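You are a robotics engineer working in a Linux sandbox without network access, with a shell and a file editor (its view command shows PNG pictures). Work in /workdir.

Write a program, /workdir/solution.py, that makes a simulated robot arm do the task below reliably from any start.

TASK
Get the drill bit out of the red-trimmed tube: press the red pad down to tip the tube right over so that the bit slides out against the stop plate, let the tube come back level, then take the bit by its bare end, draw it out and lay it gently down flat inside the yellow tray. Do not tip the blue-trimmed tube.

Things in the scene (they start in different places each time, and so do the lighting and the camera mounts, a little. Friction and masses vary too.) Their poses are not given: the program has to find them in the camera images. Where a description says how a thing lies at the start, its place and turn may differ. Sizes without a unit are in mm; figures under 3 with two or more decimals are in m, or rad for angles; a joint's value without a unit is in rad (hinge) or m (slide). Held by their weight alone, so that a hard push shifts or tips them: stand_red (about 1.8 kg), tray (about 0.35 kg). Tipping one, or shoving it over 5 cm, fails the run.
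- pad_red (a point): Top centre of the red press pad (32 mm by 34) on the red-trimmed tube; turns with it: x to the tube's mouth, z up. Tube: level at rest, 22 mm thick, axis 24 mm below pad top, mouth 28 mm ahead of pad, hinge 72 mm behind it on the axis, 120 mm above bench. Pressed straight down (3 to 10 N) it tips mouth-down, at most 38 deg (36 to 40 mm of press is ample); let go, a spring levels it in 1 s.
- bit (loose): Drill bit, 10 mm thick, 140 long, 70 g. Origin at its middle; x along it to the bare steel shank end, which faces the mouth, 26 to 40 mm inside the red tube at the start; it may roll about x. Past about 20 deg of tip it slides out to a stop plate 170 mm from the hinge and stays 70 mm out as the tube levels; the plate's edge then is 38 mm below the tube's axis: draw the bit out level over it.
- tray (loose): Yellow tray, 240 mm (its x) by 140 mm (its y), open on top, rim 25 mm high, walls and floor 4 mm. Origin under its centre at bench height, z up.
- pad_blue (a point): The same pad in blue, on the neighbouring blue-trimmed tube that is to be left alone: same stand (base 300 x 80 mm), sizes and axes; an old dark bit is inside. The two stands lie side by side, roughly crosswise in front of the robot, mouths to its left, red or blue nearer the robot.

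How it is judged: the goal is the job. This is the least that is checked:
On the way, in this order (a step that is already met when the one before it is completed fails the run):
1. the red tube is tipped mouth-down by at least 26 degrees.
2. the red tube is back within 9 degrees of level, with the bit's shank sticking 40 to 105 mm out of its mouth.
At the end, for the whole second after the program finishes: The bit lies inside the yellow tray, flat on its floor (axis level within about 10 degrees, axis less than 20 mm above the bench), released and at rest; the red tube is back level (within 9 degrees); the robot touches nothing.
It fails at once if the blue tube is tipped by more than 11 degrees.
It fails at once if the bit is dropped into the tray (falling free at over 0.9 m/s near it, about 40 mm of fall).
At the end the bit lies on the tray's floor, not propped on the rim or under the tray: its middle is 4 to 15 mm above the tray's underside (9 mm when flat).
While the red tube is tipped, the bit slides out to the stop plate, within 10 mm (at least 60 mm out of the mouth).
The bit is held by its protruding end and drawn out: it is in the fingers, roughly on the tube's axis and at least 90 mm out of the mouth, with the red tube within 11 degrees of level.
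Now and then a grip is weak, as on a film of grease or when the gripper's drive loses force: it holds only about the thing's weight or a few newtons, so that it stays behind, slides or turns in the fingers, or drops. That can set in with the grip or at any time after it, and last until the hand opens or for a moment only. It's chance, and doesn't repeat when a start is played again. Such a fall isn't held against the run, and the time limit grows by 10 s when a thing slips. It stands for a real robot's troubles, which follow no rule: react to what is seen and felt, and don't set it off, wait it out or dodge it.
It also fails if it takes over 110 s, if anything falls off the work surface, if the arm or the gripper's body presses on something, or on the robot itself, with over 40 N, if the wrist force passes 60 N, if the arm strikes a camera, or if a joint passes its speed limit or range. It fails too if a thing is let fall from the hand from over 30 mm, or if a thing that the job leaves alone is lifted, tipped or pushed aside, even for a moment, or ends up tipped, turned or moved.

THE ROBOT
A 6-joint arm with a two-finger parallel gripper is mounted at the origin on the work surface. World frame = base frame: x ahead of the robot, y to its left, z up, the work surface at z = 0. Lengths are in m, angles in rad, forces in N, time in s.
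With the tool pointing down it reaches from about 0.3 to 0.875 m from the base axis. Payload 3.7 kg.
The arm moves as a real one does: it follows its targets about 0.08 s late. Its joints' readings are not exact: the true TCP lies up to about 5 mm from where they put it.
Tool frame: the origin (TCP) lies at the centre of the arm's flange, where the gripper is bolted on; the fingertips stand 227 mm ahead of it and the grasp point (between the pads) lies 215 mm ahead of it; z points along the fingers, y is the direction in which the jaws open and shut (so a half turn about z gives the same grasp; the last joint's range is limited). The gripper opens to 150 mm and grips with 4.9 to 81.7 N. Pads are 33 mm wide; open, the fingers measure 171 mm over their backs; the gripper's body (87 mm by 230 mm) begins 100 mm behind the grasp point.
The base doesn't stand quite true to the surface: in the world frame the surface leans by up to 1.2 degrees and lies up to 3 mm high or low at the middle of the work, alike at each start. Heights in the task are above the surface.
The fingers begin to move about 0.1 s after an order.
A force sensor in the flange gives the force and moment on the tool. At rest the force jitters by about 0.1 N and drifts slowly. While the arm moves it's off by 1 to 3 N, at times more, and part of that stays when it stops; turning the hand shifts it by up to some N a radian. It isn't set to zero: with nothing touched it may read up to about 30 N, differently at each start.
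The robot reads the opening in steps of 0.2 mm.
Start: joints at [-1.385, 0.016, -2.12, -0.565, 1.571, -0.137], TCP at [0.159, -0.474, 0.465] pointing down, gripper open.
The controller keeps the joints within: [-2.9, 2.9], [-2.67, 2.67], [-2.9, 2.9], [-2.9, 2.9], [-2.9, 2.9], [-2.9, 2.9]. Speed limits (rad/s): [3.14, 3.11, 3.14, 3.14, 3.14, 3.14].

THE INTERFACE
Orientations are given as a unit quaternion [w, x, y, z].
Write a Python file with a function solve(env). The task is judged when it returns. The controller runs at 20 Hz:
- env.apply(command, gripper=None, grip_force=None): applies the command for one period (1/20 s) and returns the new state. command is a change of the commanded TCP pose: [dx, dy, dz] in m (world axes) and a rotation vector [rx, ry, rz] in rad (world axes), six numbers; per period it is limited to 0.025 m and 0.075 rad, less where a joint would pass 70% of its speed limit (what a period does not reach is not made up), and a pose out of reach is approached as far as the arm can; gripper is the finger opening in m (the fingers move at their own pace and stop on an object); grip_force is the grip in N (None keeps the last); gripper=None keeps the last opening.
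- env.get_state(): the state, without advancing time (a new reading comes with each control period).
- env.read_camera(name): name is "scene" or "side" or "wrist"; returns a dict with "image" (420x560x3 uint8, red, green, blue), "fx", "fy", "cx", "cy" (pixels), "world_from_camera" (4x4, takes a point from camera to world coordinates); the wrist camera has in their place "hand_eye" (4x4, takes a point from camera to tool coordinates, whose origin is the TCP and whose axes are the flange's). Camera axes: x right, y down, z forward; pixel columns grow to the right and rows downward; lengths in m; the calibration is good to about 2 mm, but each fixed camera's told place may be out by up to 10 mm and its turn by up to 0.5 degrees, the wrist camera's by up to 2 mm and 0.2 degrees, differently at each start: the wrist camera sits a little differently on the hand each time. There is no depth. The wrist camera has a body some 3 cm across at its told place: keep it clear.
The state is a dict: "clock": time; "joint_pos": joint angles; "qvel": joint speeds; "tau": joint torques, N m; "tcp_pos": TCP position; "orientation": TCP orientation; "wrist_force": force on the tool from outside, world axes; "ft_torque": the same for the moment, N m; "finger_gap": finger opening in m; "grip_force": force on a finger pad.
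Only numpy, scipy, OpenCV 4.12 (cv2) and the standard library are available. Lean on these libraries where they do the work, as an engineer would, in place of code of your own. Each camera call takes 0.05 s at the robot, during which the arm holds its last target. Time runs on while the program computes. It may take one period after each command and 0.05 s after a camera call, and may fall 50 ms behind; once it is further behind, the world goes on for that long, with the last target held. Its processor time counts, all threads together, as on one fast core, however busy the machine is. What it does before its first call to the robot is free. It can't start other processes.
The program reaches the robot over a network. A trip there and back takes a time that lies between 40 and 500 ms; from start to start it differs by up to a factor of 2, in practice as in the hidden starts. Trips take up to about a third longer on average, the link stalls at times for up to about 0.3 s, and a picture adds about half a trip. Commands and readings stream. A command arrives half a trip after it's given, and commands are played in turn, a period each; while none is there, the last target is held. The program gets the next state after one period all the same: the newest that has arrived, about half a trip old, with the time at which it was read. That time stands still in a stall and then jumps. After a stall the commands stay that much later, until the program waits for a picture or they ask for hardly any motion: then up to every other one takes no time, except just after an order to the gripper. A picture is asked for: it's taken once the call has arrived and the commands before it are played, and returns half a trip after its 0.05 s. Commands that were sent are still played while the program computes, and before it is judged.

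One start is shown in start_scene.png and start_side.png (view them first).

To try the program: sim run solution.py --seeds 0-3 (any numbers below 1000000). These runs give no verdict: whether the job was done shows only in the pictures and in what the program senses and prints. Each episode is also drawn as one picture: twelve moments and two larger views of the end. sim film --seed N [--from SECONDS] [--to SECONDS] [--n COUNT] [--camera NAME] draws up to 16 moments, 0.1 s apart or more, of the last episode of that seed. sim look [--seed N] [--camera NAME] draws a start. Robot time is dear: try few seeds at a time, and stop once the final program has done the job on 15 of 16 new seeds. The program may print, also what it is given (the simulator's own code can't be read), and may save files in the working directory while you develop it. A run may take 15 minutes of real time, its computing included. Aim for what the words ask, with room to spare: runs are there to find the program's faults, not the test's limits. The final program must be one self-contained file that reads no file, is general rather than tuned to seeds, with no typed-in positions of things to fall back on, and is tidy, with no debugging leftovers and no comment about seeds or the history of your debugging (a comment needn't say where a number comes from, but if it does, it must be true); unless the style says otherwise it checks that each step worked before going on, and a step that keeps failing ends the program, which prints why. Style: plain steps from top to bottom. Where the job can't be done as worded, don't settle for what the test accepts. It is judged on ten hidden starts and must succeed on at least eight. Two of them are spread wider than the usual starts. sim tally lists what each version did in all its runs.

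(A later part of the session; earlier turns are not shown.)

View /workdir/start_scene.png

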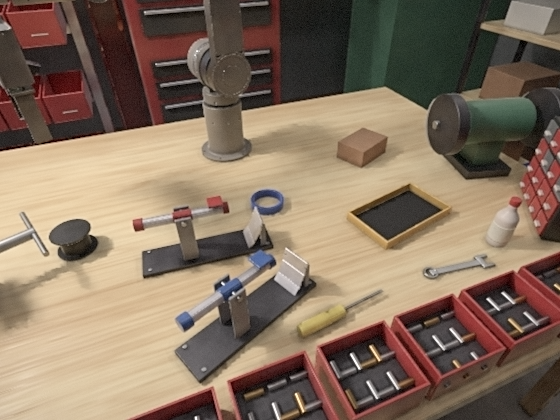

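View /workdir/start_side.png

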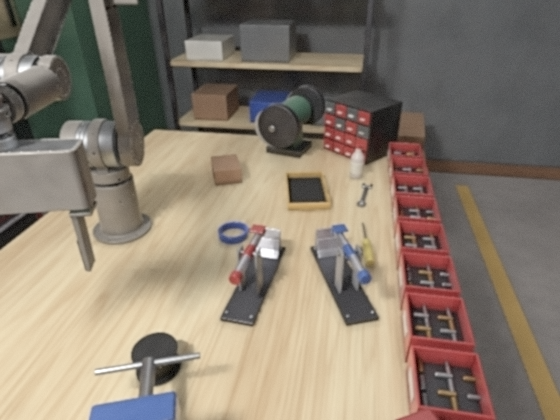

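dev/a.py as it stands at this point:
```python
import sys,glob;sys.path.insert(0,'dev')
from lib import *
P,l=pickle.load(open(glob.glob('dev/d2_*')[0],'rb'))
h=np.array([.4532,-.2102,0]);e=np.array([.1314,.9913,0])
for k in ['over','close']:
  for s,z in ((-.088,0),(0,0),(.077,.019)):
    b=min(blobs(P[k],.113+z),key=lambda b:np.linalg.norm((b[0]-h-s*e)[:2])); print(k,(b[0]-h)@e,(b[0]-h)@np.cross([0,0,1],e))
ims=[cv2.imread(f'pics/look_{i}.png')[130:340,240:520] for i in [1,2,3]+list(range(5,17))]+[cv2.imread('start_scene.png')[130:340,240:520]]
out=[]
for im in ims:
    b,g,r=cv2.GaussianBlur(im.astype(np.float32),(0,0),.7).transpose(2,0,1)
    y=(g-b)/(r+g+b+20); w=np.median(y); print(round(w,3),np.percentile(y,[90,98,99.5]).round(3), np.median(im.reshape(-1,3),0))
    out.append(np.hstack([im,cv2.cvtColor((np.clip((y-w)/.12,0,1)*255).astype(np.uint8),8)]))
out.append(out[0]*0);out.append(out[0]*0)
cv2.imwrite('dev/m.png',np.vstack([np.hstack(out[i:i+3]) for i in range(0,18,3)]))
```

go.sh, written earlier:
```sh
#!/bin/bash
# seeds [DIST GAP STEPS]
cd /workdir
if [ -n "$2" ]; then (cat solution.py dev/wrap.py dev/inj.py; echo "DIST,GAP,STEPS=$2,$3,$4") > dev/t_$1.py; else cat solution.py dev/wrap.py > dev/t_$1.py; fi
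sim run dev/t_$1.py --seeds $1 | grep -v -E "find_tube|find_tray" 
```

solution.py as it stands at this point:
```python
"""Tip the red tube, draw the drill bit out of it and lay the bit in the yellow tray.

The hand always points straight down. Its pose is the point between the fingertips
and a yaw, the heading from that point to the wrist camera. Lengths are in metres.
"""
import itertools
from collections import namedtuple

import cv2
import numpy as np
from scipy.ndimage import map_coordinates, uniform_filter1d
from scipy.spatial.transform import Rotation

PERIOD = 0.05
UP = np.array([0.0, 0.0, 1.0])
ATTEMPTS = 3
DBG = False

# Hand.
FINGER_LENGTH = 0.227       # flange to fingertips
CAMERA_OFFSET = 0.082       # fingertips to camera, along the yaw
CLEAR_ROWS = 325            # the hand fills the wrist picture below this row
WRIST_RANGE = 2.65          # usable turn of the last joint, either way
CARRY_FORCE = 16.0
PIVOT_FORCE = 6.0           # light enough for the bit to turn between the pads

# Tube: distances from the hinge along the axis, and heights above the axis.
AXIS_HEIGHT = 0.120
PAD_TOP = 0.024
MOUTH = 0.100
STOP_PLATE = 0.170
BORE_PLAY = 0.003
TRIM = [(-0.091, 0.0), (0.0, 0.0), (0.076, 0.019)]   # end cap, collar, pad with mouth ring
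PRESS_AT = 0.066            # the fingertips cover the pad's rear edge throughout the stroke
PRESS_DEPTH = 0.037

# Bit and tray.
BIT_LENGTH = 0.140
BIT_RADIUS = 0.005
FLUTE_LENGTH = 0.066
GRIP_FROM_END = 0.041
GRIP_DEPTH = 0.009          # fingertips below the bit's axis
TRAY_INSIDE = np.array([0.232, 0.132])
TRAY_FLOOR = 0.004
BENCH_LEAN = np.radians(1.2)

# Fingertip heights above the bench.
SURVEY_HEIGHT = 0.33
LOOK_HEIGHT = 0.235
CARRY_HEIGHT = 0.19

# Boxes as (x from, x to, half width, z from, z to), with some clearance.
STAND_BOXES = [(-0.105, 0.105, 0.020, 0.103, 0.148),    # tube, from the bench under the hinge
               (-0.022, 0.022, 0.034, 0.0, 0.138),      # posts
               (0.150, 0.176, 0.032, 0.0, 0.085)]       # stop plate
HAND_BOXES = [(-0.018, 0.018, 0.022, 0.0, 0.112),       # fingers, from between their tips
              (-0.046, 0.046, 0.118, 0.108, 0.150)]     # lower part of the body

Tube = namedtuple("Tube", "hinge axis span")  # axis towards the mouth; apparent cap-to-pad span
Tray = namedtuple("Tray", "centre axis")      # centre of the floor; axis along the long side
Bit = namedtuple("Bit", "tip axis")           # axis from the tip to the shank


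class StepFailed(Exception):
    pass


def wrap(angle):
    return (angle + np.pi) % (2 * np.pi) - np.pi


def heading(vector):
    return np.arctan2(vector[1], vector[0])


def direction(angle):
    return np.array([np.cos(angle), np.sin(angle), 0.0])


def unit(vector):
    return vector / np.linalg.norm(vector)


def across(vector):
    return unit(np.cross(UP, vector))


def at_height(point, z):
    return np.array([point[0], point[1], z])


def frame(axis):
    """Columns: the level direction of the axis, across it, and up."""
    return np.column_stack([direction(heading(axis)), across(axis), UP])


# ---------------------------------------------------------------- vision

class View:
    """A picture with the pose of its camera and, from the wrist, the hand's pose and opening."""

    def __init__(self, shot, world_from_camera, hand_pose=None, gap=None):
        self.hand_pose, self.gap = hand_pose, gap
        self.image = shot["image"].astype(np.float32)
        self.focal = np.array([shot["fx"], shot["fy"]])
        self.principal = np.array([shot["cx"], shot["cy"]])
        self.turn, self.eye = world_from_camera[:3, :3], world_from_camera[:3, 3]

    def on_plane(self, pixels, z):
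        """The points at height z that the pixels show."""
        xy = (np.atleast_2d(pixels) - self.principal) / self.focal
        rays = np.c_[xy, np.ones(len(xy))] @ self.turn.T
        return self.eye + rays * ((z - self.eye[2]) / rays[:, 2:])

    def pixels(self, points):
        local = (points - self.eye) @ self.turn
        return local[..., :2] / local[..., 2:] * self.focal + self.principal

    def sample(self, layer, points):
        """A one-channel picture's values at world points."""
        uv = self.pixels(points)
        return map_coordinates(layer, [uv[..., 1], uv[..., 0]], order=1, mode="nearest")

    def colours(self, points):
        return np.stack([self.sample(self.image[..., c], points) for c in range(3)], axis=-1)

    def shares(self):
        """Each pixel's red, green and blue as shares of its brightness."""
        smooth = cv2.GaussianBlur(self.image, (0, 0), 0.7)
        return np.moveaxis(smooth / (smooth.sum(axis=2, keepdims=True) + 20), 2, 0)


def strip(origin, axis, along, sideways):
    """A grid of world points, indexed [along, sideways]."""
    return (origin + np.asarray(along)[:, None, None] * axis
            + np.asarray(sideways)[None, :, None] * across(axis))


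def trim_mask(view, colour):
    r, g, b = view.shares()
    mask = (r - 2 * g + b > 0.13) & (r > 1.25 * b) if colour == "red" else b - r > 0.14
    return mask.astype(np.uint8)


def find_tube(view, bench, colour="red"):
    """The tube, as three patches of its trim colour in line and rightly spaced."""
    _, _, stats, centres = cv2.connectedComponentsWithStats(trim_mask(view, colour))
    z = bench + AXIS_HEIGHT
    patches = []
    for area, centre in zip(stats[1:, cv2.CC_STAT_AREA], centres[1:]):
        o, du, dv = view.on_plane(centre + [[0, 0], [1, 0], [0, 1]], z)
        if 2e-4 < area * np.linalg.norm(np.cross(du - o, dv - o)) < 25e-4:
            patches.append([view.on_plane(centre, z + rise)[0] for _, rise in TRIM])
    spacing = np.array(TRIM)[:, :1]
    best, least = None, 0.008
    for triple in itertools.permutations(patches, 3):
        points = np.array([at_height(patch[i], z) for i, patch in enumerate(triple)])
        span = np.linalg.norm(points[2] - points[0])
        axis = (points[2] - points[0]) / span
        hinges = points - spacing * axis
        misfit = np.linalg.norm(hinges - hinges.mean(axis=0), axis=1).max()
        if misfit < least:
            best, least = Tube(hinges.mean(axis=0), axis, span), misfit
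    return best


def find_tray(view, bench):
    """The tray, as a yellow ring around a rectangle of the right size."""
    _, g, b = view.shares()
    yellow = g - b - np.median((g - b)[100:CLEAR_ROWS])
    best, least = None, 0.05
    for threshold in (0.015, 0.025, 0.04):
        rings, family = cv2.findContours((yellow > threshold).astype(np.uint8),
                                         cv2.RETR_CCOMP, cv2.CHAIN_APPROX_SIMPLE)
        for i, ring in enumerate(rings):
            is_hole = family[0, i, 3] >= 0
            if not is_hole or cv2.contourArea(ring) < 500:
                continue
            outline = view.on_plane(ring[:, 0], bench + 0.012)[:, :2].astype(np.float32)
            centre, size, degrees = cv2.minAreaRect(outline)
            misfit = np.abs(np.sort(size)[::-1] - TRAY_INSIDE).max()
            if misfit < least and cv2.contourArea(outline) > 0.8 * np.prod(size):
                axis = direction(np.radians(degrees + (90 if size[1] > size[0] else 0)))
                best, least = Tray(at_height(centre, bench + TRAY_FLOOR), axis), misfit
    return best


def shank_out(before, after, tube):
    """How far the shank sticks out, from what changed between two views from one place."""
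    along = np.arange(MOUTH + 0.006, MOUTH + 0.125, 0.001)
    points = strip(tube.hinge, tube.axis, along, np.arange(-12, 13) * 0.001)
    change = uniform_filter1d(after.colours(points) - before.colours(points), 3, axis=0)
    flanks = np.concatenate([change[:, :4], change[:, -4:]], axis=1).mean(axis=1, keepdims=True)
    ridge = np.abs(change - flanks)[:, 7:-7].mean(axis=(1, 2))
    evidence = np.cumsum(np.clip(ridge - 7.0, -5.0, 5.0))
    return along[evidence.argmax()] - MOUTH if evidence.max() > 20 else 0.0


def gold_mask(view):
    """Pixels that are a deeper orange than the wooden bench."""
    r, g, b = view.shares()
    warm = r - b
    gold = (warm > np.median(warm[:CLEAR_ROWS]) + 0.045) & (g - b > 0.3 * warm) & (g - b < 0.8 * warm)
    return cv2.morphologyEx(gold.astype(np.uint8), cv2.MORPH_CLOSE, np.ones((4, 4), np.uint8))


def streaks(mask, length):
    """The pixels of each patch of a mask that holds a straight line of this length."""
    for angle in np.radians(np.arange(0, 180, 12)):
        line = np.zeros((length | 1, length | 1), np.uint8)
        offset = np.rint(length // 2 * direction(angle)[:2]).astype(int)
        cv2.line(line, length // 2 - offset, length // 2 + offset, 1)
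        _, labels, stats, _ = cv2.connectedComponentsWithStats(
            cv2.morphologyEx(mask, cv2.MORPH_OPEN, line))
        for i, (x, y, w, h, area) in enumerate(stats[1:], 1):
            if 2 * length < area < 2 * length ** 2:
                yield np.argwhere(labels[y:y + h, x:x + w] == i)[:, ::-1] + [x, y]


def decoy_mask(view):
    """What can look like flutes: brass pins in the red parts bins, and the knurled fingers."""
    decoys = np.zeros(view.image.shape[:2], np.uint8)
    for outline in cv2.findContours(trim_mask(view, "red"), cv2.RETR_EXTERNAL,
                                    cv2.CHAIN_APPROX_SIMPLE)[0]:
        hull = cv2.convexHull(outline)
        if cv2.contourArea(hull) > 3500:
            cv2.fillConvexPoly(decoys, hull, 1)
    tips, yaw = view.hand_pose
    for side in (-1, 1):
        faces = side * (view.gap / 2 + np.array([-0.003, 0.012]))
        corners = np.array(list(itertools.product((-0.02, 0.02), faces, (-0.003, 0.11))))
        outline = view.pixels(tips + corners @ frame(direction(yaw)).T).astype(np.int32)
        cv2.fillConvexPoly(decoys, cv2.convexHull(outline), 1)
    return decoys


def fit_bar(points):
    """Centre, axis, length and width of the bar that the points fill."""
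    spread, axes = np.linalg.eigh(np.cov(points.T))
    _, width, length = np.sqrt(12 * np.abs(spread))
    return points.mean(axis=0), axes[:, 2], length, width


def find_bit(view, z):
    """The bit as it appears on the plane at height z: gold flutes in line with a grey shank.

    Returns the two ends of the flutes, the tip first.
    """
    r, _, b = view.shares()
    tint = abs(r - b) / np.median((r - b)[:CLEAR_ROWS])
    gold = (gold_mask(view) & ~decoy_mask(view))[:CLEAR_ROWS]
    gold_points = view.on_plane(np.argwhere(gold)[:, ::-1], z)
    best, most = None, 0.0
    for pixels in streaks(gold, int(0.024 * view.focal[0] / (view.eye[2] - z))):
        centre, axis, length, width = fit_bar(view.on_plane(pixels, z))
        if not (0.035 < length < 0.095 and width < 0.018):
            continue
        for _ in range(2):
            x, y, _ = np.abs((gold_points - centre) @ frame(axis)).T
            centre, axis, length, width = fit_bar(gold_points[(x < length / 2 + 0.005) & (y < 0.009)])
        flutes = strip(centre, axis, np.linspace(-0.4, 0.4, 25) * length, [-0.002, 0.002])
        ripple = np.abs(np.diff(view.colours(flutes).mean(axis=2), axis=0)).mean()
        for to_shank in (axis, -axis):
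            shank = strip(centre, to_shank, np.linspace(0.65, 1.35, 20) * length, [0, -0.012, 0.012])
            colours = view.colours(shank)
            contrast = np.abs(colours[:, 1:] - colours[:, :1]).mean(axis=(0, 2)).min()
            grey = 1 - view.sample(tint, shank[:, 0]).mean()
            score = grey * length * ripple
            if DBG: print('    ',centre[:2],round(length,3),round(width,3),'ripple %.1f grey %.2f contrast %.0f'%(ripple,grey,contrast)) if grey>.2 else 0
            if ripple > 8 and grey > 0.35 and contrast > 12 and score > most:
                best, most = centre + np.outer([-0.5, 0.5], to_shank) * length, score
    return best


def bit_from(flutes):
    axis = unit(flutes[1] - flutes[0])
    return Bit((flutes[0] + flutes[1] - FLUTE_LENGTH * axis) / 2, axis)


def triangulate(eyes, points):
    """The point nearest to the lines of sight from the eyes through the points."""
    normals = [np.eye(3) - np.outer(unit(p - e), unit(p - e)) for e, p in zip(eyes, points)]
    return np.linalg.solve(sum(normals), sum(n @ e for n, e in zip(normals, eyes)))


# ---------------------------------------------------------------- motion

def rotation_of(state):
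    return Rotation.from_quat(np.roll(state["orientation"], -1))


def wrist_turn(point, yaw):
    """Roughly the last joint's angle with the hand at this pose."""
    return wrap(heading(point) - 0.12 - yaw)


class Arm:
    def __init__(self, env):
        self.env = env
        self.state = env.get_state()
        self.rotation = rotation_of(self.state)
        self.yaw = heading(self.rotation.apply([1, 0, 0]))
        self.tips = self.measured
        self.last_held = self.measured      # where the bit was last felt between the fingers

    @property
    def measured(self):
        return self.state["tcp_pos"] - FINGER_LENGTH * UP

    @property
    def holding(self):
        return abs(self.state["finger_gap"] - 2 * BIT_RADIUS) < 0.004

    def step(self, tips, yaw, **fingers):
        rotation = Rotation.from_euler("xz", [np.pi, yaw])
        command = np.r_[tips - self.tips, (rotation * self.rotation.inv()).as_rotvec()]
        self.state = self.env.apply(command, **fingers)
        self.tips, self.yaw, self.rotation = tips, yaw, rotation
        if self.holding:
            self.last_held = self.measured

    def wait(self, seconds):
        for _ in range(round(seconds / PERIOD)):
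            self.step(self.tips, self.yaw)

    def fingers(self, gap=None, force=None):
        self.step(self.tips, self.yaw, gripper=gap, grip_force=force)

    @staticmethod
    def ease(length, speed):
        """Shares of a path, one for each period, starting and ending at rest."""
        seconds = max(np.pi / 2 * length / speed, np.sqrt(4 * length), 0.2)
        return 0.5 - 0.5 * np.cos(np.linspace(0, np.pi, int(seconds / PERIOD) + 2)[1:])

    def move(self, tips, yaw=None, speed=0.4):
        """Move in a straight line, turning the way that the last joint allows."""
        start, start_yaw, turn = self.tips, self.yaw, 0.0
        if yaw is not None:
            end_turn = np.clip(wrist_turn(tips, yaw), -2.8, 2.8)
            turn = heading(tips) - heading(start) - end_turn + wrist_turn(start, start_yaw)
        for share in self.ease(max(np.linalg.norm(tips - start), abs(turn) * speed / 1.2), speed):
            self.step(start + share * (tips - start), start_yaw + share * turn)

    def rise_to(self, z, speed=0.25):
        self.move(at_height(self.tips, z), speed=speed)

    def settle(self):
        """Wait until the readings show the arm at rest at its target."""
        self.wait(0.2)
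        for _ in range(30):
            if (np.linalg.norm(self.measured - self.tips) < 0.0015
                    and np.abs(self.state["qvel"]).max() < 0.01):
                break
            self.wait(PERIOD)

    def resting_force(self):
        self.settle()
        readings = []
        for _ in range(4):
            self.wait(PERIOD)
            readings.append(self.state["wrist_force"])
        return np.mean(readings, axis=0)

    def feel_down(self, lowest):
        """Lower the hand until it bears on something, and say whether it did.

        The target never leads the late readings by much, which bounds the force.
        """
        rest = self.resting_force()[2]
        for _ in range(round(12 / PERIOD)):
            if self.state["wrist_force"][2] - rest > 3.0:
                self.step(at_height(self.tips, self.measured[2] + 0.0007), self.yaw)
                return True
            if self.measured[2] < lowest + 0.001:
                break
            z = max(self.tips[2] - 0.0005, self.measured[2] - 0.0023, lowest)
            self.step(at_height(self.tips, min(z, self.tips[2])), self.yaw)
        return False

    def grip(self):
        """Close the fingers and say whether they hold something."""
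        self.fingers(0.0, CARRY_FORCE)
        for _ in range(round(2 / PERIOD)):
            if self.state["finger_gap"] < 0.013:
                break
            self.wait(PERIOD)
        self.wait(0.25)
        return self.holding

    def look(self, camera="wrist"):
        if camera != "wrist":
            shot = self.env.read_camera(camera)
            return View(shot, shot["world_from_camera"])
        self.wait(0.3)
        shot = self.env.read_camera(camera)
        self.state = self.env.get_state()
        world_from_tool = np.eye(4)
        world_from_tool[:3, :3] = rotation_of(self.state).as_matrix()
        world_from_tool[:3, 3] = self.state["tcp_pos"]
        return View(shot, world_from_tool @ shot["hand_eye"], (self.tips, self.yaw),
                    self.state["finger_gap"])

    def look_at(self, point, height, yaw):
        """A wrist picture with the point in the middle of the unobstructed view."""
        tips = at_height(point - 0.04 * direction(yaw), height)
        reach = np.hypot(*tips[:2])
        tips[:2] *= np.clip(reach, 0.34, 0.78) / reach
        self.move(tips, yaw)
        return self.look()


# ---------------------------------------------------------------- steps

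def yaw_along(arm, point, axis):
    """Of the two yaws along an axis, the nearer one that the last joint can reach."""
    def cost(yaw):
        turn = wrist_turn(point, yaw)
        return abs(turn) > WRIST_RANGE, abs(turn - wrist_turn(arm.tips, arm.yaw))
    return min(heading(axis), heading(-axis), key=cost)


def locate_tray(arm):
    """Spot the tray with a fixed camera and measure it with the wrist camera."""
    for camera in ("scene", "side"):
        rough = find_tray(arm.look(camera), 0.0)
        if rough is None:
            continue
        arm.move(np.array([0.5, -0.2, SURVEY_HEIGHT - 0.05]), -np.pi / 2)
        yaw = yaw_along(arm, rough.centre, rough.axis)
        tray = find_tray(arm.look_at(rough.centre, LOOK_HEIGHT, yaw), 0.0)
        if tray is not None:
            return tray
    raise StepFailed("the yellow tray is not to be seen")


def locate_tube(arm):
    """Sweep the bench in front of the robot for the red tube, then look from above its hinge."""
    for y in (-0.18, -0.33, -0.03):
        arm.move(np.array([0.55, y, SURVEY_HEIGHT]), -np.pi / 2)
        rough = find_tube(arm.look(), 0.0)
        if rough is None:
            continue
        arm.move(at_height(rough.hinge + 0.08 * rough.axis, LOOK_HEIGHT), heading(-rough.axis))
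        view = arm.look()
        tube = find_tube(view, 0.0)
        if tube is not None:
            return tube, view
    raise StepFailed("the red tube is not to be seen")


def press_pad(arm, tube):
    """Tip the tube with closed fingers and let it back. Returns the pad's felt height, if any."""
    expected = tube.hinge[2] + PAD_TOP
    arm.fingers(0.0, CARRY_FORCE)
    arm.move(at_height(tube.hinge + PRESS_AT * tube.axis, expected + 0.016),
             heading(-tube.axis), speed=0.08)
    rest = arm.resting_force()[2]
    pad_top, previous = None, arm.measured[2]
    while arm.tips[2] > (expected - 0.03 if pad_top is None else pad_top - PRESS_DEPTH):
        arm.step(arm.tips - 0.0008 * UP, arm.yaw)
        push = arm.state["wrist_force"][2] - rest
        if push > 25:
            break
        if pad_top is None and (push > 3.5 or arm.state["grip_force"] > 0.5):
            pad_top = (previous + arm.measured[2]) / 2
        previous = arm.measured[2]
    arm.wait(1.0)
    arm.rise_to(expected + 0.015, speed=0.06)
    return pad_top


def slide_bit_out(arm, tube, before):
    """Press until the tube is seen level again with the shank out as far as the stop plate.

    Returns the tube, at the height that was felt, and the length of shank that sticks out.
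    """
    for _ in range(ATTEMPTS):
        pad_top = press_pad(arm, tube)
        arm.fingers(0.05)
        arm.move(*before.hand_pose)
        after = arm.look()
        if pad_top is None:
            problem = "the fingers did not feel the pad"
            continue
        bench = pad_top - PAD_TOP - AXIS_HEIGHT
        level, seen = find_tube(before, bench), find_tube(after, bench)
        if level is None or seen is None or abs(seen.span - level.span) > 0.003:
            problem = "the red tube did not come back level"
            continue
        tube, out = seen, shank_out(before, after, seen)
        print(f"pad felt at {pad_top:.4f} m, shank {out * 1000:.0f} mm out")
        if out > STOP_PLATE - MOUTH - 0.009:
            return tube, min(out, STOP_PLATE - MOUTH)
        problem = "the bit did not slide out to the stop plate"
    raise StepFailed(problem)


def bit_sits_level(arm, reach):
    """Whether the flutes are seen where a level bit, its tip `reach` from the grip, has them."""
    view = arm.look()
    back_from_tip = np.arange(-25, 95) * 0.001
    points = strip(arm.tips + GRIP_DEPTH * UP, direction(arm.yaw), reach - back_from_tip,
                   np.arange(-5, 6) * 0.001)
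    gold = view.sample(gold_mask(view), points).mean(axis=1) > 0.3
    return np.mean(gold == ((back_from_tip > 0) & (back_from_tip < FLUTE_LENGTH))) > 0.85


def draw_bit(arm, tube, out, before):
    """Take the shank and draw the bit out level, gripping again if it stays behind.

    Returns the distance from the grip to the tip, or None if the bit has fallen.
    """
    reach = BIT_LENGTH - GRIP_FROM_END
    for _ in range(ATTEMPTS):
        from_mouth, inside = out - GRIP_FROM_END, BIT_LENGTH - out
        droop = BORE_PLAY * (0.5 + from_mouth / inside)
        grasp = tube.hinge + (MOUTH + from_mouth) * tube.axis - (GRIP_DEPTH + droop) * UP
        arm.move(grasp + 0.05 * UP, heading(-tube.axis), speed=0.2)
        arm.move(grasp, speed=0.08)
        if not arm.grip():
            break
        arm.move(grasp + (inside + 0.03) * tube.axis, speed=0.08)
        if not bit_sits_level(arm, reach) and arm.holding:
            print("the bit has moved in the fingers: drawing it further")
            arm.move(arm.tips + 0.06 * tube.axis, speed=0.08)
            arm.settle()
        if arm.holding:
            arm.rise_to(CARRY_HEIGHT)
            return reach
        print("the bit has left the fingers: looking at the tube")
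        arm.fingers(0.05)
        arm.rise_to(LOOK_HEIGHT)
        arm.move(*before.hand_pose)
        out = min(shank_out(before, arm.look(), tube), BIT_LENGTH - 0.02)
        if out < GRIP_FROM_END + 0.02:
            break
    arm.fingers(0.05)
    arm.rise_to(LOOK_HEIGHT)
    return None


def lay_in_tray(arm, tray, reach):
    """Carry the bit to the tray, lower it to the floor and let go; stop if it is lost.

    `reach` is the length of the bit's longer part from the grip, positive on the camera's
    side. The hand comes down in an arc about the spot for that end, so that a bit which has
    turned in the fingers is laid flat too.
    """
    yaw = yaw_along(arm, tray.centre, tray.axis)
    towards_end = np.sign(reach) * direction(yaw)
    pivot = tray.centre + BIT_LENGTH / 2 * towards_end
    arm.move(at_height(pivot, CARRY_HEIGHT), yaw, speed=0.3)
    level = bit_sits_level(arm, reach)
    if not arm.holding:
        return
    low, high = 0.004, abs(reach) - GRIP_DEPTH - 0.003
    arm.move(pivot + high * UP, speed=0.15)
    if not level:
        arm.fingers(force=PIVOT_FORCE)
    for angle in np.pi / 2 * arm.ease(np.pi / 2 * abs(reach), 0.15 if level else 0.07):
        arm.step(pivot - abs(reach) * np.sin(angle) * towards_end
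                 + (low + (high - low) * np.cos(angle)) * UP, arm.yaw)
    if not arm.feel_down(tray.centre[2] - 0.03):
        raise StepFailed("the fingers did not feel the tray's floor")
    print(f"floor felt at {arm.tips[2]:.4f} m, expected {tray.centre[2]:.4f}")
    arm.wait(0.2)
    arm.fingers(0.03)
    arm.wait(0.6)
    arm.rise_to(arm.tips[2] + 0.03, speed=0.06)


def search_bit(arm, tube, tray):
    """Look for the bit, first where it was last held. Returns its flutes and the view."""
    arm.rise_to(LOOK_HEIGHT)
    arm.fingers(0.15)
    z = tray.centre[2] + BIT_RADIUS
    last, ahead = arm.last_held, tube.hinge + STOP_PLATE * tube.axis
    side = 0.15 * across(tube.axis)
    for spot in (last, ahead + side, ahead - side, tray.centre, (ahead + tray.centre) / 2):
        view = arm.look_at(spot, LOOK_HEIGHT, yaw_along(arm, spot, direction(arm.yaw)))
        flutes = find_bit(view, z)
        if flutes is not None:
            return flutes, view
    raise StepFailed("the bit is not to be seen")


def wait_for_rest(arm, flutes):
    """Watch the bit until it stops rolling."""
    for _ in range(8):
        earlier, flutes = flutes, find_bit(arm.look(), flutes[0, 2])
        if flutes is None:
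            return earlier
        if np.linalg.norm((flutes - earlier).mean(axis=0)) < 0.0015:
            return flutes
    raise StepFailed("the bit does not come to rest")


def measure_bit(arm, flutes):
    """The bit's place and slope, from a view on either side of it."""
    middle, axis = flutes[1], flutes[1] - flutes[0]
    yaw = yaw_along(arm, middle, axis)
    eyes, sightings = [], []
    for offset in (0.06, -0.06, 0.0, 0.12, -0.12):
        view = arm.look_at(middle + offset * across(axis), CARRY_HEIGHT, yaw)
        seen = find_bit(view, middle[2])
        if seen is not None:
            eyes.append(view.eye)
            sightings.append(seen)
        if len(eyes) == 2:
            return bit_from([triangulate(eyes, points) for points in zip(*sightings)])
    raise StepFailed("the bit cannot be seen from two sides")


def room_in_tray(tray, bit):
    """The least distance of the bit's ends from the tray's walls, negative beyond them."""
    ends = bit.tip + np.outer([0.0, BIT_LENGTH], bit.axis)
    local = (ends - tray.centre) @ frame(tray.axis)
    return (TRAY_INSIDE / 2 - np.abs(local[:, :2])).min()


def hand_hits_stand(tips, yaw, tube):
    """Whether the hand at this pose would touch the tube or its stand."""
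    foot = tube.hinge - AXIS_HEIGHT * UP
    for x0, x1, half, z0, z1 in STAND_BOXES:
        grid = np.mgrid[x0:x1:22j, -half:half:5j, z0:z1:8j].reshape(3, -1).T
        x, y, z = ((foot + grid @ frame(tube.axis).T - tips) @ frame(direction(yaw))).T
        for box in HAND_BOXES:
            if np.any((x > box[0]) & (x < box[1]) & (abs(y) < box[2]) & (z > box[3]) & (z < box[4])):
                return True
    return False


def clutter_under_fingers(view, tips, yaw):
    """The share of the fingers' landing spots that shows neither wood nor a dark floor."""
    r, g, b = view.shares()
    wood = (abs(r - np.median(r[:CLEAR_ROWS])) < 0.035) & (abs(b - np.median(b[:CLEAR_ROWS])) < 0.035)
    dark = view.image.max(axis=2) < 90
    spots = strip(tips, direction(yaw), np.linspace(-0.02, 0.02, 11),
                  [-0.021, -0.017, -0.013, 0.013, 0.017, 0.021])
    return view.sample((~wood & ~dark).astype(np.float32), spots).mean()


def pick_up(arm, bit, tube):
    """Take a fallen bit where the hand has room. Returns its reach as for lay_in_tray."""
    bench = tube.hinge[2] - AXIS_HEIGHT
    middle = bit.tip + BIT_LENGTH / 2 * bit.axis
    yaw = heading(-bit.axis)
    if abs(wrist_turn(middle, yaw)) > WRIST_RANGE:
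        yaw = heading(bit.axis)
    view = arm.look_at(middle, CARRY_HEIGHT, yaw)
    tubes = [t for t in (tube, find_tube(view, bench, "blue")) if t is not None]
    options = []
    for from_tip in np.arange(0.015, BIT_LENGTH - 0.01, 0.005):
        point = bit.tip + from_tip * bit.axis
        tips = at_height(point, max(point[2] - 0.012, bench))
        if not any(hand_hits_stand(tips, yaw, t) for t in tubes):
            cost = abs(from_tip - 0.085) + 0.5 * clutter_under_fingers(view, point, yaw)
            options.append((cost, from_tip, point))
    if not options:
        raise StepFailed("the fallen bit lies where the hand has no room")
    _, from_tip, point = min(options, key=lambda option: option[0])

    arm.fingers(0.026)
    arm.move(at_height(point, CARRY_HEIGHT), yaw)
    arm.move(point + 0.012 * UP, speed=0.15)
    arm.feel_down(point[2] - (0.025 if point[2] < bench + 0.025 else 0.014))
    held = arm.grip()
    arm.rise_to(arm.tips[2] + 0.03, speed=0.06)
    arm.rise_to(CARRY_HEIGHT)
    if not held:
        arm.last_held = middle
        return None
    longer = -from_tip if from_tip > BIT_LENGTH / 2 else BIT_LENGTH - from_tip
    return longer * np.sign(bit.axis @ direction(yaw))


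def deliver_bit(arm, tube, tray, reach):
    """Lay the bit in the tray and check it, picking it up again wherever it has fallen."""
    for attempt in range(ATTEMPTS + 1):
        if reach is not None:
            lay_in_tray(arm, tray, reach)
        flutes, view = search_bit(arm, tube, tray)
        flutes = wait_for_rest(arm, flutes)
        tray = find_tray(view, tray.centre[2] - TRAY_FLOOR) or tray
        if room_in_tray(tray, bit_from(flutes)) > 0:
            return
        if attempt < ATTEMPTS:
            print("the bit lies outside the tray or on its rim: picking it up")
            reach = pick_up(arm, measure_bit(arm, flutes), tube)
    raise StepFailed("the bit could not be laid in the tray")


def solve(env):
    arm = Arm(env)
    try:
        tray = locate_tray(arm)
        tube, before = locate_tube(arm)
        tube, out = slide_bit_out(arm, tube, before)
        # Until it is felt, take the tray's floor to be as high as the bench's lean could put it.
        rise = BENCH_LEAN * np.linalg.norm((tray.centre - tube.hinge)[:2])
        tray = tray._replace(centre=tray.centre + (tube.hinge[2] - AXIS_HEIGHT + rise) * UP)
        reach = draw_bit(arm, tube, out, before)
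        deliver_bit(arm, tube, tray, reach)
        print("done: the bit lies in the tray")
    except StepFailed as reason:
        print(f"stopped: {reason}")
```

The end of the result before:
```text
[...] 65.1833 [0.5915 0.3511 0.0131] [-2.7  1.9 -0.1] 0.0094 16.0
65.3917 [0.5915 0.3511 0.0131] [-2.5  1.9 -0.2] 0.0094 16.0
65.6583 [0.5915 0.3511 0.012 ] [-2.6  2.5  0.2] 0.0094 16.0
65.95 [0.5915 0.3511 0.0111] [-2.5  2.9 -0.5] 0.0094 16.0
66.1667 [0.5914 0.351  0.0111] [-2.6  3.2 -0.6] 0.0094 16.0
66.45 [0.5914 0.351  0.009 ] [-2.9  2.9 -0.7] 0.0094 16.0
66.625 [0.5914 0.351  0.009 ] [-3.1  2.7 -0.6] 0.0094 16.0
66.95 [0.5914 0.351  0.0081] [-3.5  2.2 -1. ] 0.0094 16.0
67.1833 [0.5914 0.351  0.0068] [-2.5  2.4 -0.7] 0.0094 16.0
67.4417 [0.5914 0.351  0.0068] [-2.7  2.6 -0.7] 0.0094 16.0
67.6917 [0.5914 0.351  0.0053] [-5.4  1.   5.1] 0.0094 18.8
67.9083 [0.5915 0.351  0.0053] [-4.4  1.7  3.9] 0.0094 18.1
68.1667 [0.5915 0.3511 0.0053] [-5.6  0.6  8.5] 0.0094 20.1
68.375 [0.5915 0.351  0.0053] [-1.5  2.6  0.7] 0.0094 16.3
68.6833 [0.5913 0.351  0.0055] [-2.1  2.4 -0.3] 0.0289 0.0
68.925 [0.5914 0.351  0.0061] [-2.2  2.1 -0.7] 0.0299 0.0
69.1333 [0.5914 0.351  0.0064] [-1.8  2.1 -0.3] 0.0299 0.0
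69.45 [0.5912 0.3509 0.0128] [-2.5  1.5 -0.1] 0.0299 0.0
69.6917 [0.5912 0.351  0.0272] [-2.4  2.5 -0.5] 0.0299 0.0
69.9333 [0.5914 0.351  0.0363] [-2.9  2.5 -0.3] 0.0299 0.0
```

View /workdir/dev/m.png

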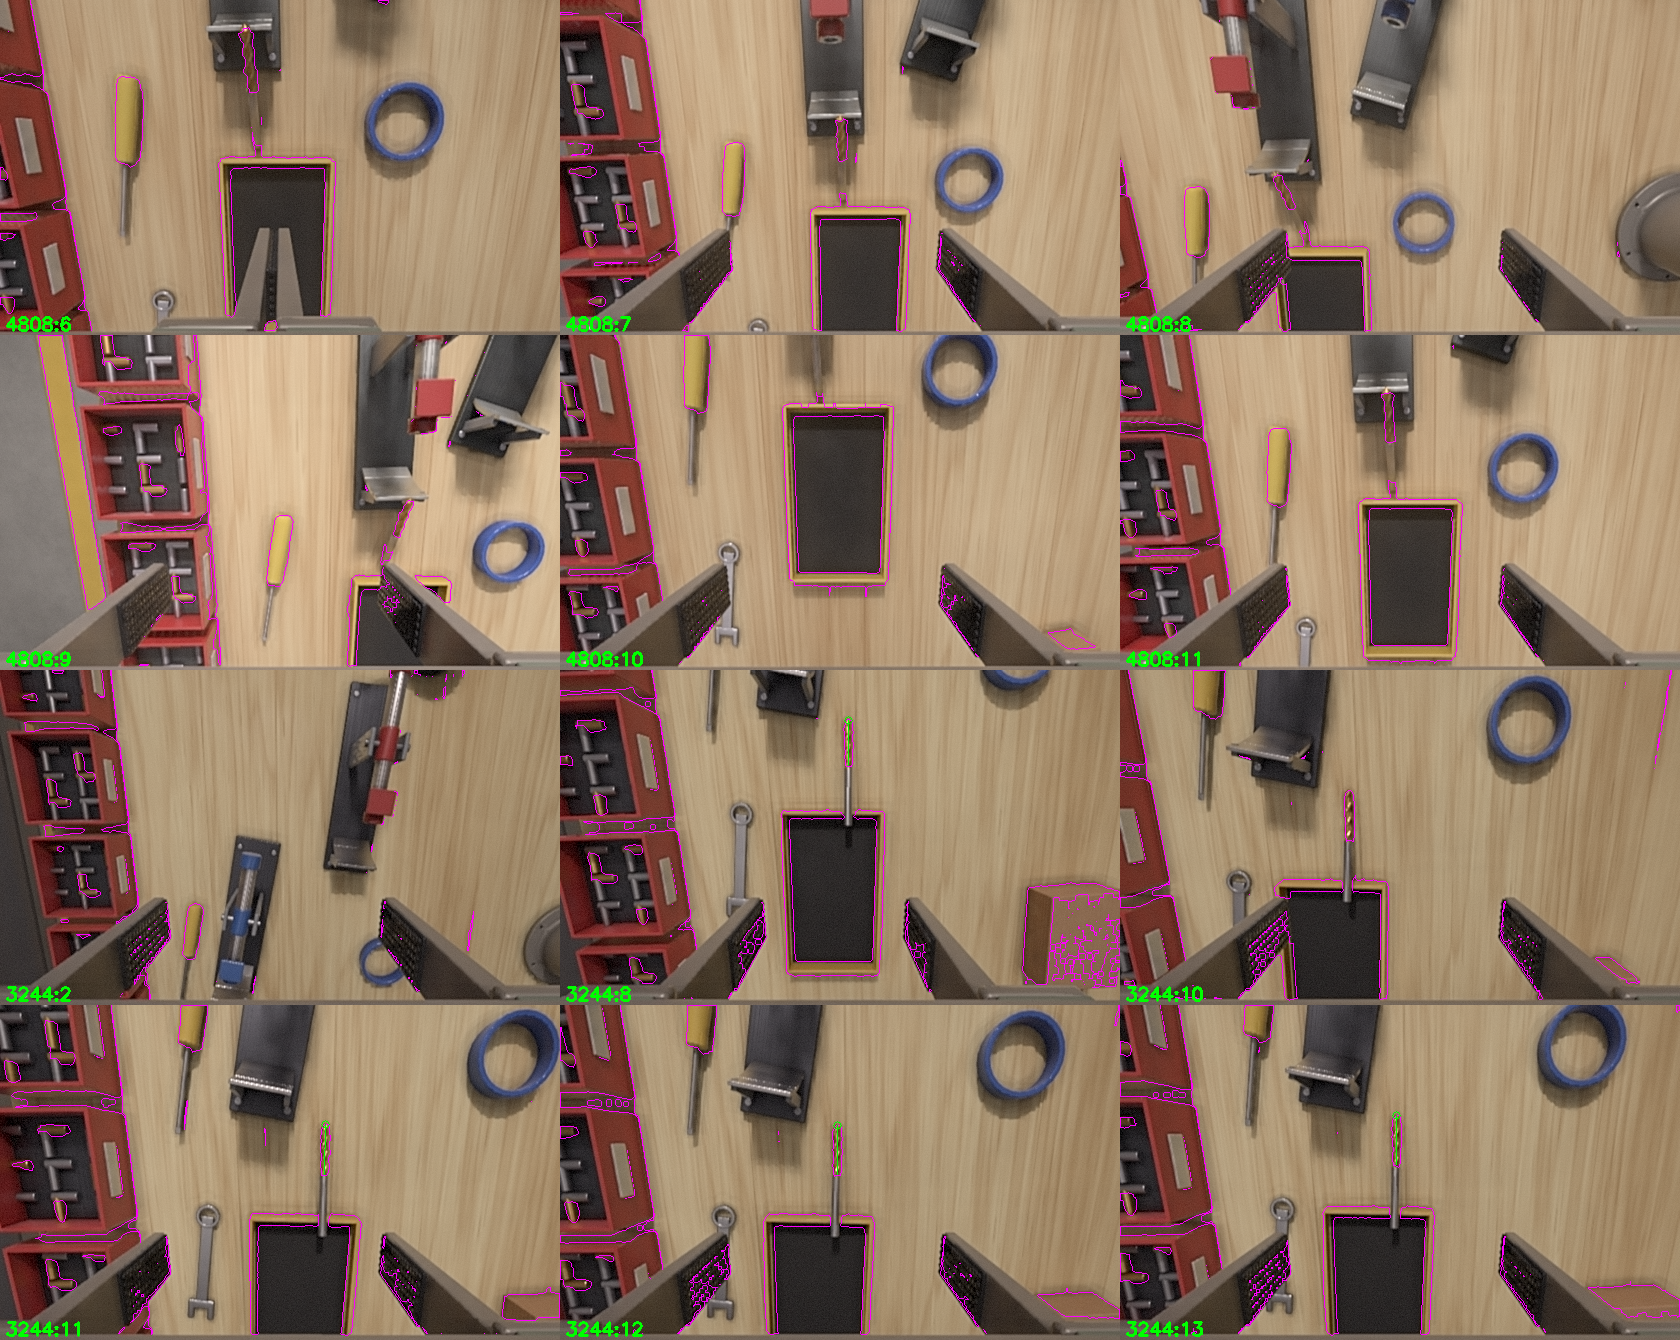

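```bash
cd /workdir; python3 - <<'E'
s=open('solution.py').read()
s=s.replace('DBG = False\n','')
s=s.replace('''    """A picture with the pose of its camera and, from the wrist, the hand's pose and opening."""

    def __init__(self, shot, world_from_camera, hand_pose=None, gap=None):
        self.hand_pose, self.gap = hand_pose, gap
''','''    """A picture with the pose of its camera and the hand's pose when it was taken."""

    def __init__(self, shot, world_from_camera, hand_pose=None):
        self.hand_pose = hand_pose
''')
s=s.replace('''(self.tips, self.yaw),
                    self.state["finger_gap"])''','(self.tips, self.yaw))')
s=s.replace('''def trim_mask(view, colour):
    r, g, b = view.shares()
    mask = (r - 2 * g + b > 0.13) & (r > 1.25 * b) if colour == "red" else b - r > 0.14
    return mask.astype(np.uint8)


''','').replace('''    _, _, stats, centres = cv2.connectedComponentsWithStats(trim_mask(view, colour))
''','''    r, g, b = view.shares()
    mask = (r - 2 * g + b > 0.13) & (r > 1.25 * b) if colour == "red" else b - r > 0.14
    _, _, stats, centres = cv2.connectedComponentsWithStats(mask.astype(np.uint8))
''')
a=s.index('def decoy_mask'); b=s.index('def bit_from')
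s=s[:a]+'''def fit_bar(points):
    """Centre, axis, length and width of the bar that the points fill."""
    spread, axes = np.linalg.eigh(np.cov(points.T))
    _, width, length = np.sqrt(12 * np.abs(spread))
    return points.mean(axis=0), axes[:, 2], length, width


def flute_candidates(view, mask, z):
    """The ends, on the plane at height z, of each bar in the mask that is sized like flutes."""
    mask = mask[:CLEAR_ROWS]
    points = view.on_plane(np.argwhere(mask)[:, ::-1], z)
    for pixels in streaks(mask, int(0.022 * view.focal[0] / (view.eye[2] - z))):
        centre, axis, length, width = fit_bar(view.on_plane(pixels, z))
        if 0.03 < length < 0.095 and width < 0.02:
            for _ in range(2):
                x, y, _ = np.abs((points - centre) @ frame(axis)).T
                centre, axis, length, _ = fit_bar(points[(x < length / 2 + 0.005) & (y < 0.01)])
            yield centre + np.outer([-0.5, 0.5], axis) * length


def find_flutes(before, after, z):
    """Gold flutes, with a shank in line, that are new since the picture from the same place.

    Returns their two ends on the plane at height z, the tip first.
    """
    change = cv2.GaussianBlur(np.abs(after.image - before.image).max(axis=2), (0, 0), 1.2)
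    new_gold = gold_mask(after) & (change > 16)
    best, most = None, 0.0
    for ends in flute_candidates(after, new_gold, z):
        for tip, root in (ends, ends[::-1]):
            axis, length = unit(root - tip), np.linalg.norm(root - tip)
            points = strip(tip, axis, np.linspace(0.1, 1.8, 36) * length, [0, -0.016, 0.016])
            middle, left, right = after.sample(change, points).T
            ridge = np.clip(middle - np.minimum(left, right), 0, 40)
            flutes, shank = ridge[:18].mean(), ridge[22:].mean()
            if shank > 5 and length * flutes * shank > most:
                best, most = np.array([tip, root]), length * flutes * shank
    return best


def triangulate(eyes, points):
    """The point nearest to the lines of sight through the points, and how far they miss it."""
    normals = [np.eye(3) - np.outer(unit(p - e), unit(p - e)) for e, p in zip(eyes, points)]
    point = np.linalg.solve(sum(normals), sum(n @ e for n, e in zip(normals, eyes)))
    return point, sum(np.linalg.norm(n @ (point - e)) for n, e in zip(normals, eyes))


def match_flutes(first, flutes, second):
    """The flutes' ends in space, from their sighting in one view and a second view."""
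    z = flutes[0, 2]
    best, least = None, 0.035
    for ends in flute_candidates(second, gold_mask(second), z):
        for ordered in (ends, ends[::-1]):
            (tip, tip_miss), (root, root_miss) = (
                triangulate([first.eye, second.eye], pair) for pair in zip(flutes, ordered))
            misfit = tip_miss + root_miss + abs(np.linalg.norm(root - tip) - FLUTE_LENGTH)
            if misfit < least and all(-0.03 < end[2] - z < 0.14 for end in (tip, root)):
                best, least = np.array([tip, root]), misfit
    return best


'''+s[b:]
a=s.index('def triangulate',s.index('def bit_from')); b=s.index('# ---------------------------------------------------------------- motion')
s=s[:a]+s[b:]
s=s.replace('self.measured[2] - 0.0023','self.measured[2] - 0.002')

s=s.replace('''        tray = find_tray(arm.look_at(rough.centre, LOOK_HEIGHT, yaw), 0.0)
        if tray is not None:
            return tray
''','''        view = arm.look_at(rough.centre, LOOK_HEIGHT, yaw)
        tray = find_tray(view, 0.0)
        if tray is not None:
            return tray, view
''')
s=s.replace('''    def look_at(self''','''    def look_again(self, view):
        """A wrist picture from where an earlier one was taken."""
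        self.move(*view.hand_pose)
        return self.look()

    def look_at(self''')
s=s.replace('''        arm.move(*before.hand_pose)
        after = arm.look()
''','''        after = arm.look_again(before)
''').replace('''        arm.move(*before.hand_pose)
        out = min(shank_out(before, arm.look(), tube)''','''        out = min(shank_out(before, arm.look_again(before), tube)''')
s=s.replace('''        if not bit_sits_level(arm, reach) and arm.holding:''','''        level = bit_sits_level(arm, reach)
        if arm.holding and not level:''').replace('''            arm.rise_to(CARRY_HEIGHT)
            return reach''','''            arm.rise_to(CARRY_HEIGHT if level else HANGING_HEIGHT)
            return reach''').replace('CARRY_HEIGHT = 0.19\n','CARRY_HEIGHT = 0.19\nHANGING_HEIGHT = 0.26       # a bit that hangs from the fingers clears the tubes\n')
s=s.replace('arm.move(at_height(pivot, CARRY_HEIGHT), yaw, speed=0.3)','arm.move(at_height(pivot, arm.tips[2]), yaw, speed=0.3)')
s=s.replace('''    print(f"floor felt at {arm.tips[2]:.4f} m, expected {tray.centre[2]:.4f}")\n''','')
s=s.replace('''        print(f"pad felt at {pad_top:.4f} m, shank {out * 1000:.0f} mm out")\n''','').replace('''        if out > STOP_PLATE - MOUTH - 0.009:
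''','''        if out > STOP_PLATE - MOUTH - 0.009:
            print(f"the tube is level again with the shank {out * 1000:.0f} mm out")
''')
a=s.index('def search_bit'); 
s=s[:a]+'''def search_bit(arm, references, z):
    """Retake the pictures of the empty bench, nearest first, until one shows the bit at rest.

    Returns the flutes as they appear on the plane at height z, and the view.
    """
    arm.rise_to(LOOK_HEIGHT)
    arm.fingers(FULL_OPENING)
    last_held = arm.last_held
    for before in sorted(references, key=lambda view: np.linalg.norm((view.eye - last_held)[:2])):
        arm.move(*before.hand_pose)
        arm.wait_for_opening(FULL_OPENING)
        flutes = find_flutes(before, arm.look(), z)
        for _ in range(8):
            if flutes is None:
                break
            earlier, view = flutes, arm.look()
            flutes = find_flutes(before, view, z)
            if flutes is not None and np.linalg.norm((flutes - earlier).mean(axis=0)) < 0.002:
                return flutes, view
    raise StepFailed("the bit is nowhere to be seen at rest")


def measure_bit(arm, flutes, view):
    """The bit's place and slope, with the help of a second view from beside the first."""
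    tips, yaw = view.hand_pose
    sideways = across(flutes[1] - flutes[0])
    if sideways @ (flutes.mean(axis=0) - view.eye) < 0:
        sideways = -sideways
    for shift in (0.11, -0.09, 0.18):
        arm.move(within_reach(tips + shift * sideways), yaw)
        ends = match_flutes(view, flutes, arm.look())
        if ends is not None:
            return bit_from(ends)
    raise StepFailed("the fallen bit cannot be seen from a second side")


def room_in_tray(tray, bit):
    """The least distance of the bit's ends from the tray's walls, negative beyond them."""
    ends = bit.tip + np.outer([0.0, BIT_LENGTH], bit.axis)
    local = (ends - tray.centre) @ frame(tray.axis)
    return (TRAY_INSIDE / 2 - np.abs(local[:, :2])).min()


def obstacle_points(tubes, tray):
    """Points that fill the tubes with their stands, and the tray's rim."""
    def fill(origin, axis, box):
        x0, x1, half, z0, z1 = box
        grid = np.mgrid[x0:x1:22j, -half:half:5j, z0:z1:8j].reshape(3, -1).T
        return origin + grid @ frame(axis).T

    points = [fill(tube.hinge - AXIS_HEIGHT * UP, tube.axis, box)
              for tube in tubes for box in STAND_BOXES]
    for axis, (span, offset) in ((tray.axis, TRAY_INSIDE / 2),
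                                 (across(tray.axis), TRAY_INSIDE[::-1] / 2)):
        for side in (-1, 1):
            wall = tray.centre + side * (offset + 0.002) * across(axis)
            points.append(fill(wall, axis, (-span, span, 0.002, 0.0, TRAY_RIM - TRAY_FLOOR)))
    return np.vstack(points)


def hand_hits(obstacles, tips, yaw):
    x, y, z = ((obstacles - tips) @ frame(direction(yaw))).T
    return any(np.any((x0 < x) & (x < x1) & (abs(y) < half) & (z0 < z) & (z < z1))
               for x0, x1, half, z0, z1 in HAND_BOXES)


def clutter_under_fingers(view, point, yaw):
    """The share of the fingers' landing spots that shows neither wood nor a dark floor."""
    r, _, b = view.shares()
    wood = ((abs(r - np.median(r[:CLEAR_ROWS])) < 0.04)
            & (abs(b - np.median(b[:CLEAR_ROWS])) < 0.04))
    dark = view.image.max(axis=2) < 90
    spots = strip(point, direction(yaw), np.linspace(-0.02, 0.02, 11),
                  [-0.021, -0.017, -0.013, 0.013, 0.017, 0.021])
    return view.sample((~wood & ~dark).astype(np.float32), spots).mean()


def pick_up(arm, bit, tube, tray):
    """Take a fallen bit where the hand has room.

    Returns its reach as lay_in_tray takes it, or None if the fingers missed it.
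    """
    middle = bit.tip + BIT_LENGTH / 2 * bit.axis
    yaw = heading(-bit.axis)
    if abs(wrist_turn(middle, yaw)) > WRIST_RANGE:
        yaw = heading(bit.axis)
    view = arm.look_at(middle, LOOK_HEIGHT, yaw)
    blue = find_tube(view, tube.hinge[2] - AXIS_HEIGHT, "blue")
    obstacles = obstacle_points([tube] if blue is None else [tube, blue], tray)
    options = []
    for from_tip in np.arange(0.015, BIT_LENGTH - 0.01, 0.005):
        point = bit.tip + from_tip * bit.axis
        if not hand_hits(obstacles, point - GRIP_DEPTH * UP, yaw):
            clutter = clutter_under_fingers(view, point, yaw)
            options.append((abs(from_tip - 0.082) + 0.4 * clutter, from_tip, clutter))
    if not options:
        raise StepFailed("the fallen bit lies where the hand has no room")
    _, from_tip, clutter = min(options)
    point = bit.tip + from_tip * bit.axis

    arm.fingers(0.026)
    arm.move(at_height(point, CARRY_HEIGHT), yaw)
    arm.wait_for_opening(0.026)
    arm.move(point + (0.02 if clutter > 0.1 else 0.004) * UP, speed=0.15)
    arm.feel_down(point[2] - 0.014)
    held = arm.grip()
    arm.rise_to(arm.tips[2] + 0.02, speed=0.06)
    arm.rise_to(CARRY_HEIGHT)
    if not held:
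        return None
    longer = -from_tip if from_tip > BIT_LENGTH / 2 else BIT_LENGTH - from_tip
    return longer * np.sign(bit.axis @ direction(yaw))


def deliver_bit(arm, tube, tray, reach, references):
    """Lay the bit in the tray and check it, picking it up again wherever it has fallen."""
    for attempt in range(ATTEMPTS + 1):
        if reach is not None:
            lay_in_tray(arm, tray, reach)
        flutes, view = search_bit(arm, references, tray.centre[2])
        tray = find_tray(view, tray.centre[2] - TRAY_FLOOR) or tray
        if room_in_tray(tray, bit_from(flutes)) > 0:
            return
        if attempt < ATTEMPTS:
            print("the bit lies outside the tray or on its rim: picking it up")
            reach = pick_up(arm, measure_bit(arm, flutes, view), tube, tray)
    raise StepFailed("the bit could not be laid in the tray")


def solve(env):
    arm = Arm(env)
    try:
        # 1. Find the tray and the red tube, and keep pictures of the bench without the bit.
        tray, tray_view = locate_tray(arm)
        tube, tube_view, overview = locate_tube(arm)
        front_view = arm.look_at(tube.hinge + 0.22 * tube.axis, LOOK_HEIGHT, arm.yaw)

        # 2. Tip the tube and let it level.
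        tube, out = slide_bit_out(arm, tube, tube_view)

        # 3. Draw the bit out.
        reach = draw_bit(arm, tube, out, tube_view)

        # 4. Lay it in the tray, whose floor is at most as high as the bench's lean could put it.
        rise = BENCH_LEAN * np.linalg.norm((tray.centre - tube.hinge)[:2])
        tray = tray._replace(centre=tray.centre + (tube.hinge[2] - AXIS_HEIGHT + rise) * UP)
        deliver_bit(arm, tube, tray, reach, [tray_view, front_view, overview])
        print("done: the bit lies in the tray")
    except StepFailed as reason:
        print(f"stopped: {reason}")
'''
s=s.replace('''        rough = find_tube(arm.look(), 0.0)
''','''        overview = arm.look()
        rough = find_tube(overview, 0.0)
''').replace('return tube, view\n','return tube, view, overview\n')
s=s.replace('''        tips = at_height(point - 0.04 * direction(yaw), height)
        reach = np.hypot(*tips[:2])
        tips[:2] *= np.clip(reach, 0.34, 0.78) / reach
        self.move(tips, yaw)
''','''        self.move(within_reach(at_height(point - 0.04 * direction(yaw), LOOK_HEIGHT)), yaw)
''').replace('def look_at(self, point, height, yaw)','def look_at(self, point, yaw)').replace(', LOOK_HEIGHT, yaw)',', yaw)').replace(', LOOK_HEIGHT, arm.yaw)',', arm.yaw)')
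s=s.replace('''class Arm:''','''def within_reach(tips):
    radius = np.hypot(*tips[:2])
    return at_height(tips * np.clip(radius, 0.33, 0.78) / radius, tips[2])


class Arm:''')
s=s.replace('''    @staticmethod
    def ease''','''    def wait_for_opening(self, gap):
        for _ in range(round(2 / PERIOD)):
            if abs(self.state["finger_gap"] - gap) < 0.013:
                break
            self.wait(PERIOD)

    @staticmethod
    def ease''').replace('''        for _ in range(round(2 / PERIOD)):
            if self.state["finger_gap"] < 0.013:
                break
            self.wait(PERIOD)
        self.wait(0.25)''','''        self.wait_for_opening(0.0)
        self.wait(0.25)''')
s=s.replace('CARRY_FORCE =','FULL_OPENING = 0.150\nCARRY_FORCE =',1).replace('TRAY_FLOOR = 0.004\n','TRAY_FLOOR = 0.004\nTRAY_RIM = 0.025\n')
s=s.replace('''        if self.holding:
            self.last_held''','''        if self.holding and self.state["grip_force"] > 0:
            self.last_held''')
s=s.replace('''    arm.fingers(0.0, CARRY_FORCE)
    arm.move(at_height(tube.hinge + PRESS_AT * tube.axis, expected + 0.016),
             heading(-tube.axis), speed=0.08)
''','''    arm.fingers(0.0, CARRY_FORCE)
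    arm.move(at_height(tube.hinge + PRESS_AT * tube.axis, CARRY_HEIGHT), heading(-tube.axis))
    arm.rise_to(expected + 0.012, speed=0.08)
    arm.wait_for_opening(0.0)
''').replace('rise_to','move_to_height')
open('solution.py','w').write(s)
s=open('dev/wrap.py').read()
s=s.replace('find_bit','find_flutes match_flutes')
open('dev/wrap.py','w').write(s)
E
dev/go.sh 20 0.095 0.02 8; dev/go.sh 22 0.075 0.0101 2000
```

```text
seed 20: ran (69.91 s, 0.44 s of it while the program computed)
  peaks (forces smoothed over 0.04 s; joint_speed as a share of its limit): {'wrist_N': 17.14, 'joint_speed': 0.36}
  printed:
    tag 4808
      [21.7 pic5] shank_out 0.07100000000000006
    the tube is level again with the shank 71 mm out
      [27.9 pic6] bit_sits_level True
      INJECT 27.9833
      [30.5 pic7] bit_sits_level False
      [33.6 pic8] find_flutes [[ 0.5547 -0.1009  0.0066]  [ 0.5525 -0.0433  0.0066]]
      [34.9 pic9] find_flutes [[ 0.5547 -0.101   0.0066]  [ 0.5526 -0.0419  0.0066]]
      [34.9 pic9] room_in_tray -0.1329094439108937
    the bit lies outside the tray or on its rim: picking it up
      [36.7 pic10] match_flutes [[ 0.5551 -0.0991  0.0793]  [ 0.553  -0.0472  0.0466]]
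      [36.7 pic10] measure_bit Bit(tip=([ 0.5552, -0.1011,  0.0805]), axis=([-0.0335,  0.8455, -0.5329]))
      [52.5 pic11] pick_up 0.08000000000000002
      [54.4 pic12] bit_sits_level True
      [67.2 pic13] find_flutes [[0.5281 0.0742 0.0066]  [0.5285 0.1337 0.0066]]
      [68.2 pic14] find_flutes [[0.5282 0.0732 0.0066]  [0.5284 0.1334 0.0066]]
      [68.2 pic14] room_in_tray 0.041754257160804706
    done: the bit lies in the tray
seed 20 drawn, picture: /workdir/pics/film_10_20.png
1 run
seed 22: ran (85.31 s, 0.51 s of it while the program computed)
  peaks (forces smoothed over 0.04 s; joint_speed as a share of its limit): {'wrist_N': 12.3, 'joint_speed': 0.36}
  printed:
    tag 1668
      [22.0 pic5] shank_out 0.07100000000000006
    the tube is level again with the shank 71 mm out
      INJECT 26.8917
      [28.0 pic6] bit_sits_level False
    the bit has moved in the fingers: drawing it further
      [32.8 pic7] bit_sits_level False
      [47.3 pic8] find_flutes [[0.7061 0.0276 0.0074]  [0.6829 0.0891 0.0074]]
      [48.3 pic9] find_flutes [[0.7065 0.0266 0.0074]  [0.6829 0.0885 0.0074]]
      [48.3 pic9] room_in_tray -0.15710284048906184
    the bit lies outside the tray or on its rim: picking it up
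      [50.1 pic10] match_flutes None
      [52.1 pic11] match_flutes [[0.6673 0.0584 0.0836]  [0.6668 0.0968 0.0444]]
      [52.1 pic11] measure_bit Bit(tip=([0.6674, 0.0545, 0.0876]), axis=([-0.0097,  0.701 , -0.7131]))
      [67.4 pic12] pick_up 0.08000000000000002
      [69.4 pic13] bit_sits_level False
      [82.7 pic14] find_flutes [[0.4886 0.1697 0.0074]  [0.4921 0.2305 0.0074]]
      [83.7 pic15] find_flutes [[0.4886 0.1716 0.0074]  [0.4921 0.2309 0.0074]]
      [83.7 pic15] room_in_tray 0.04483369063055963
    done: the bit lies in the tray
seed 22 drawn, picture: /workdir/pics/film_11_22.png
1 run
```

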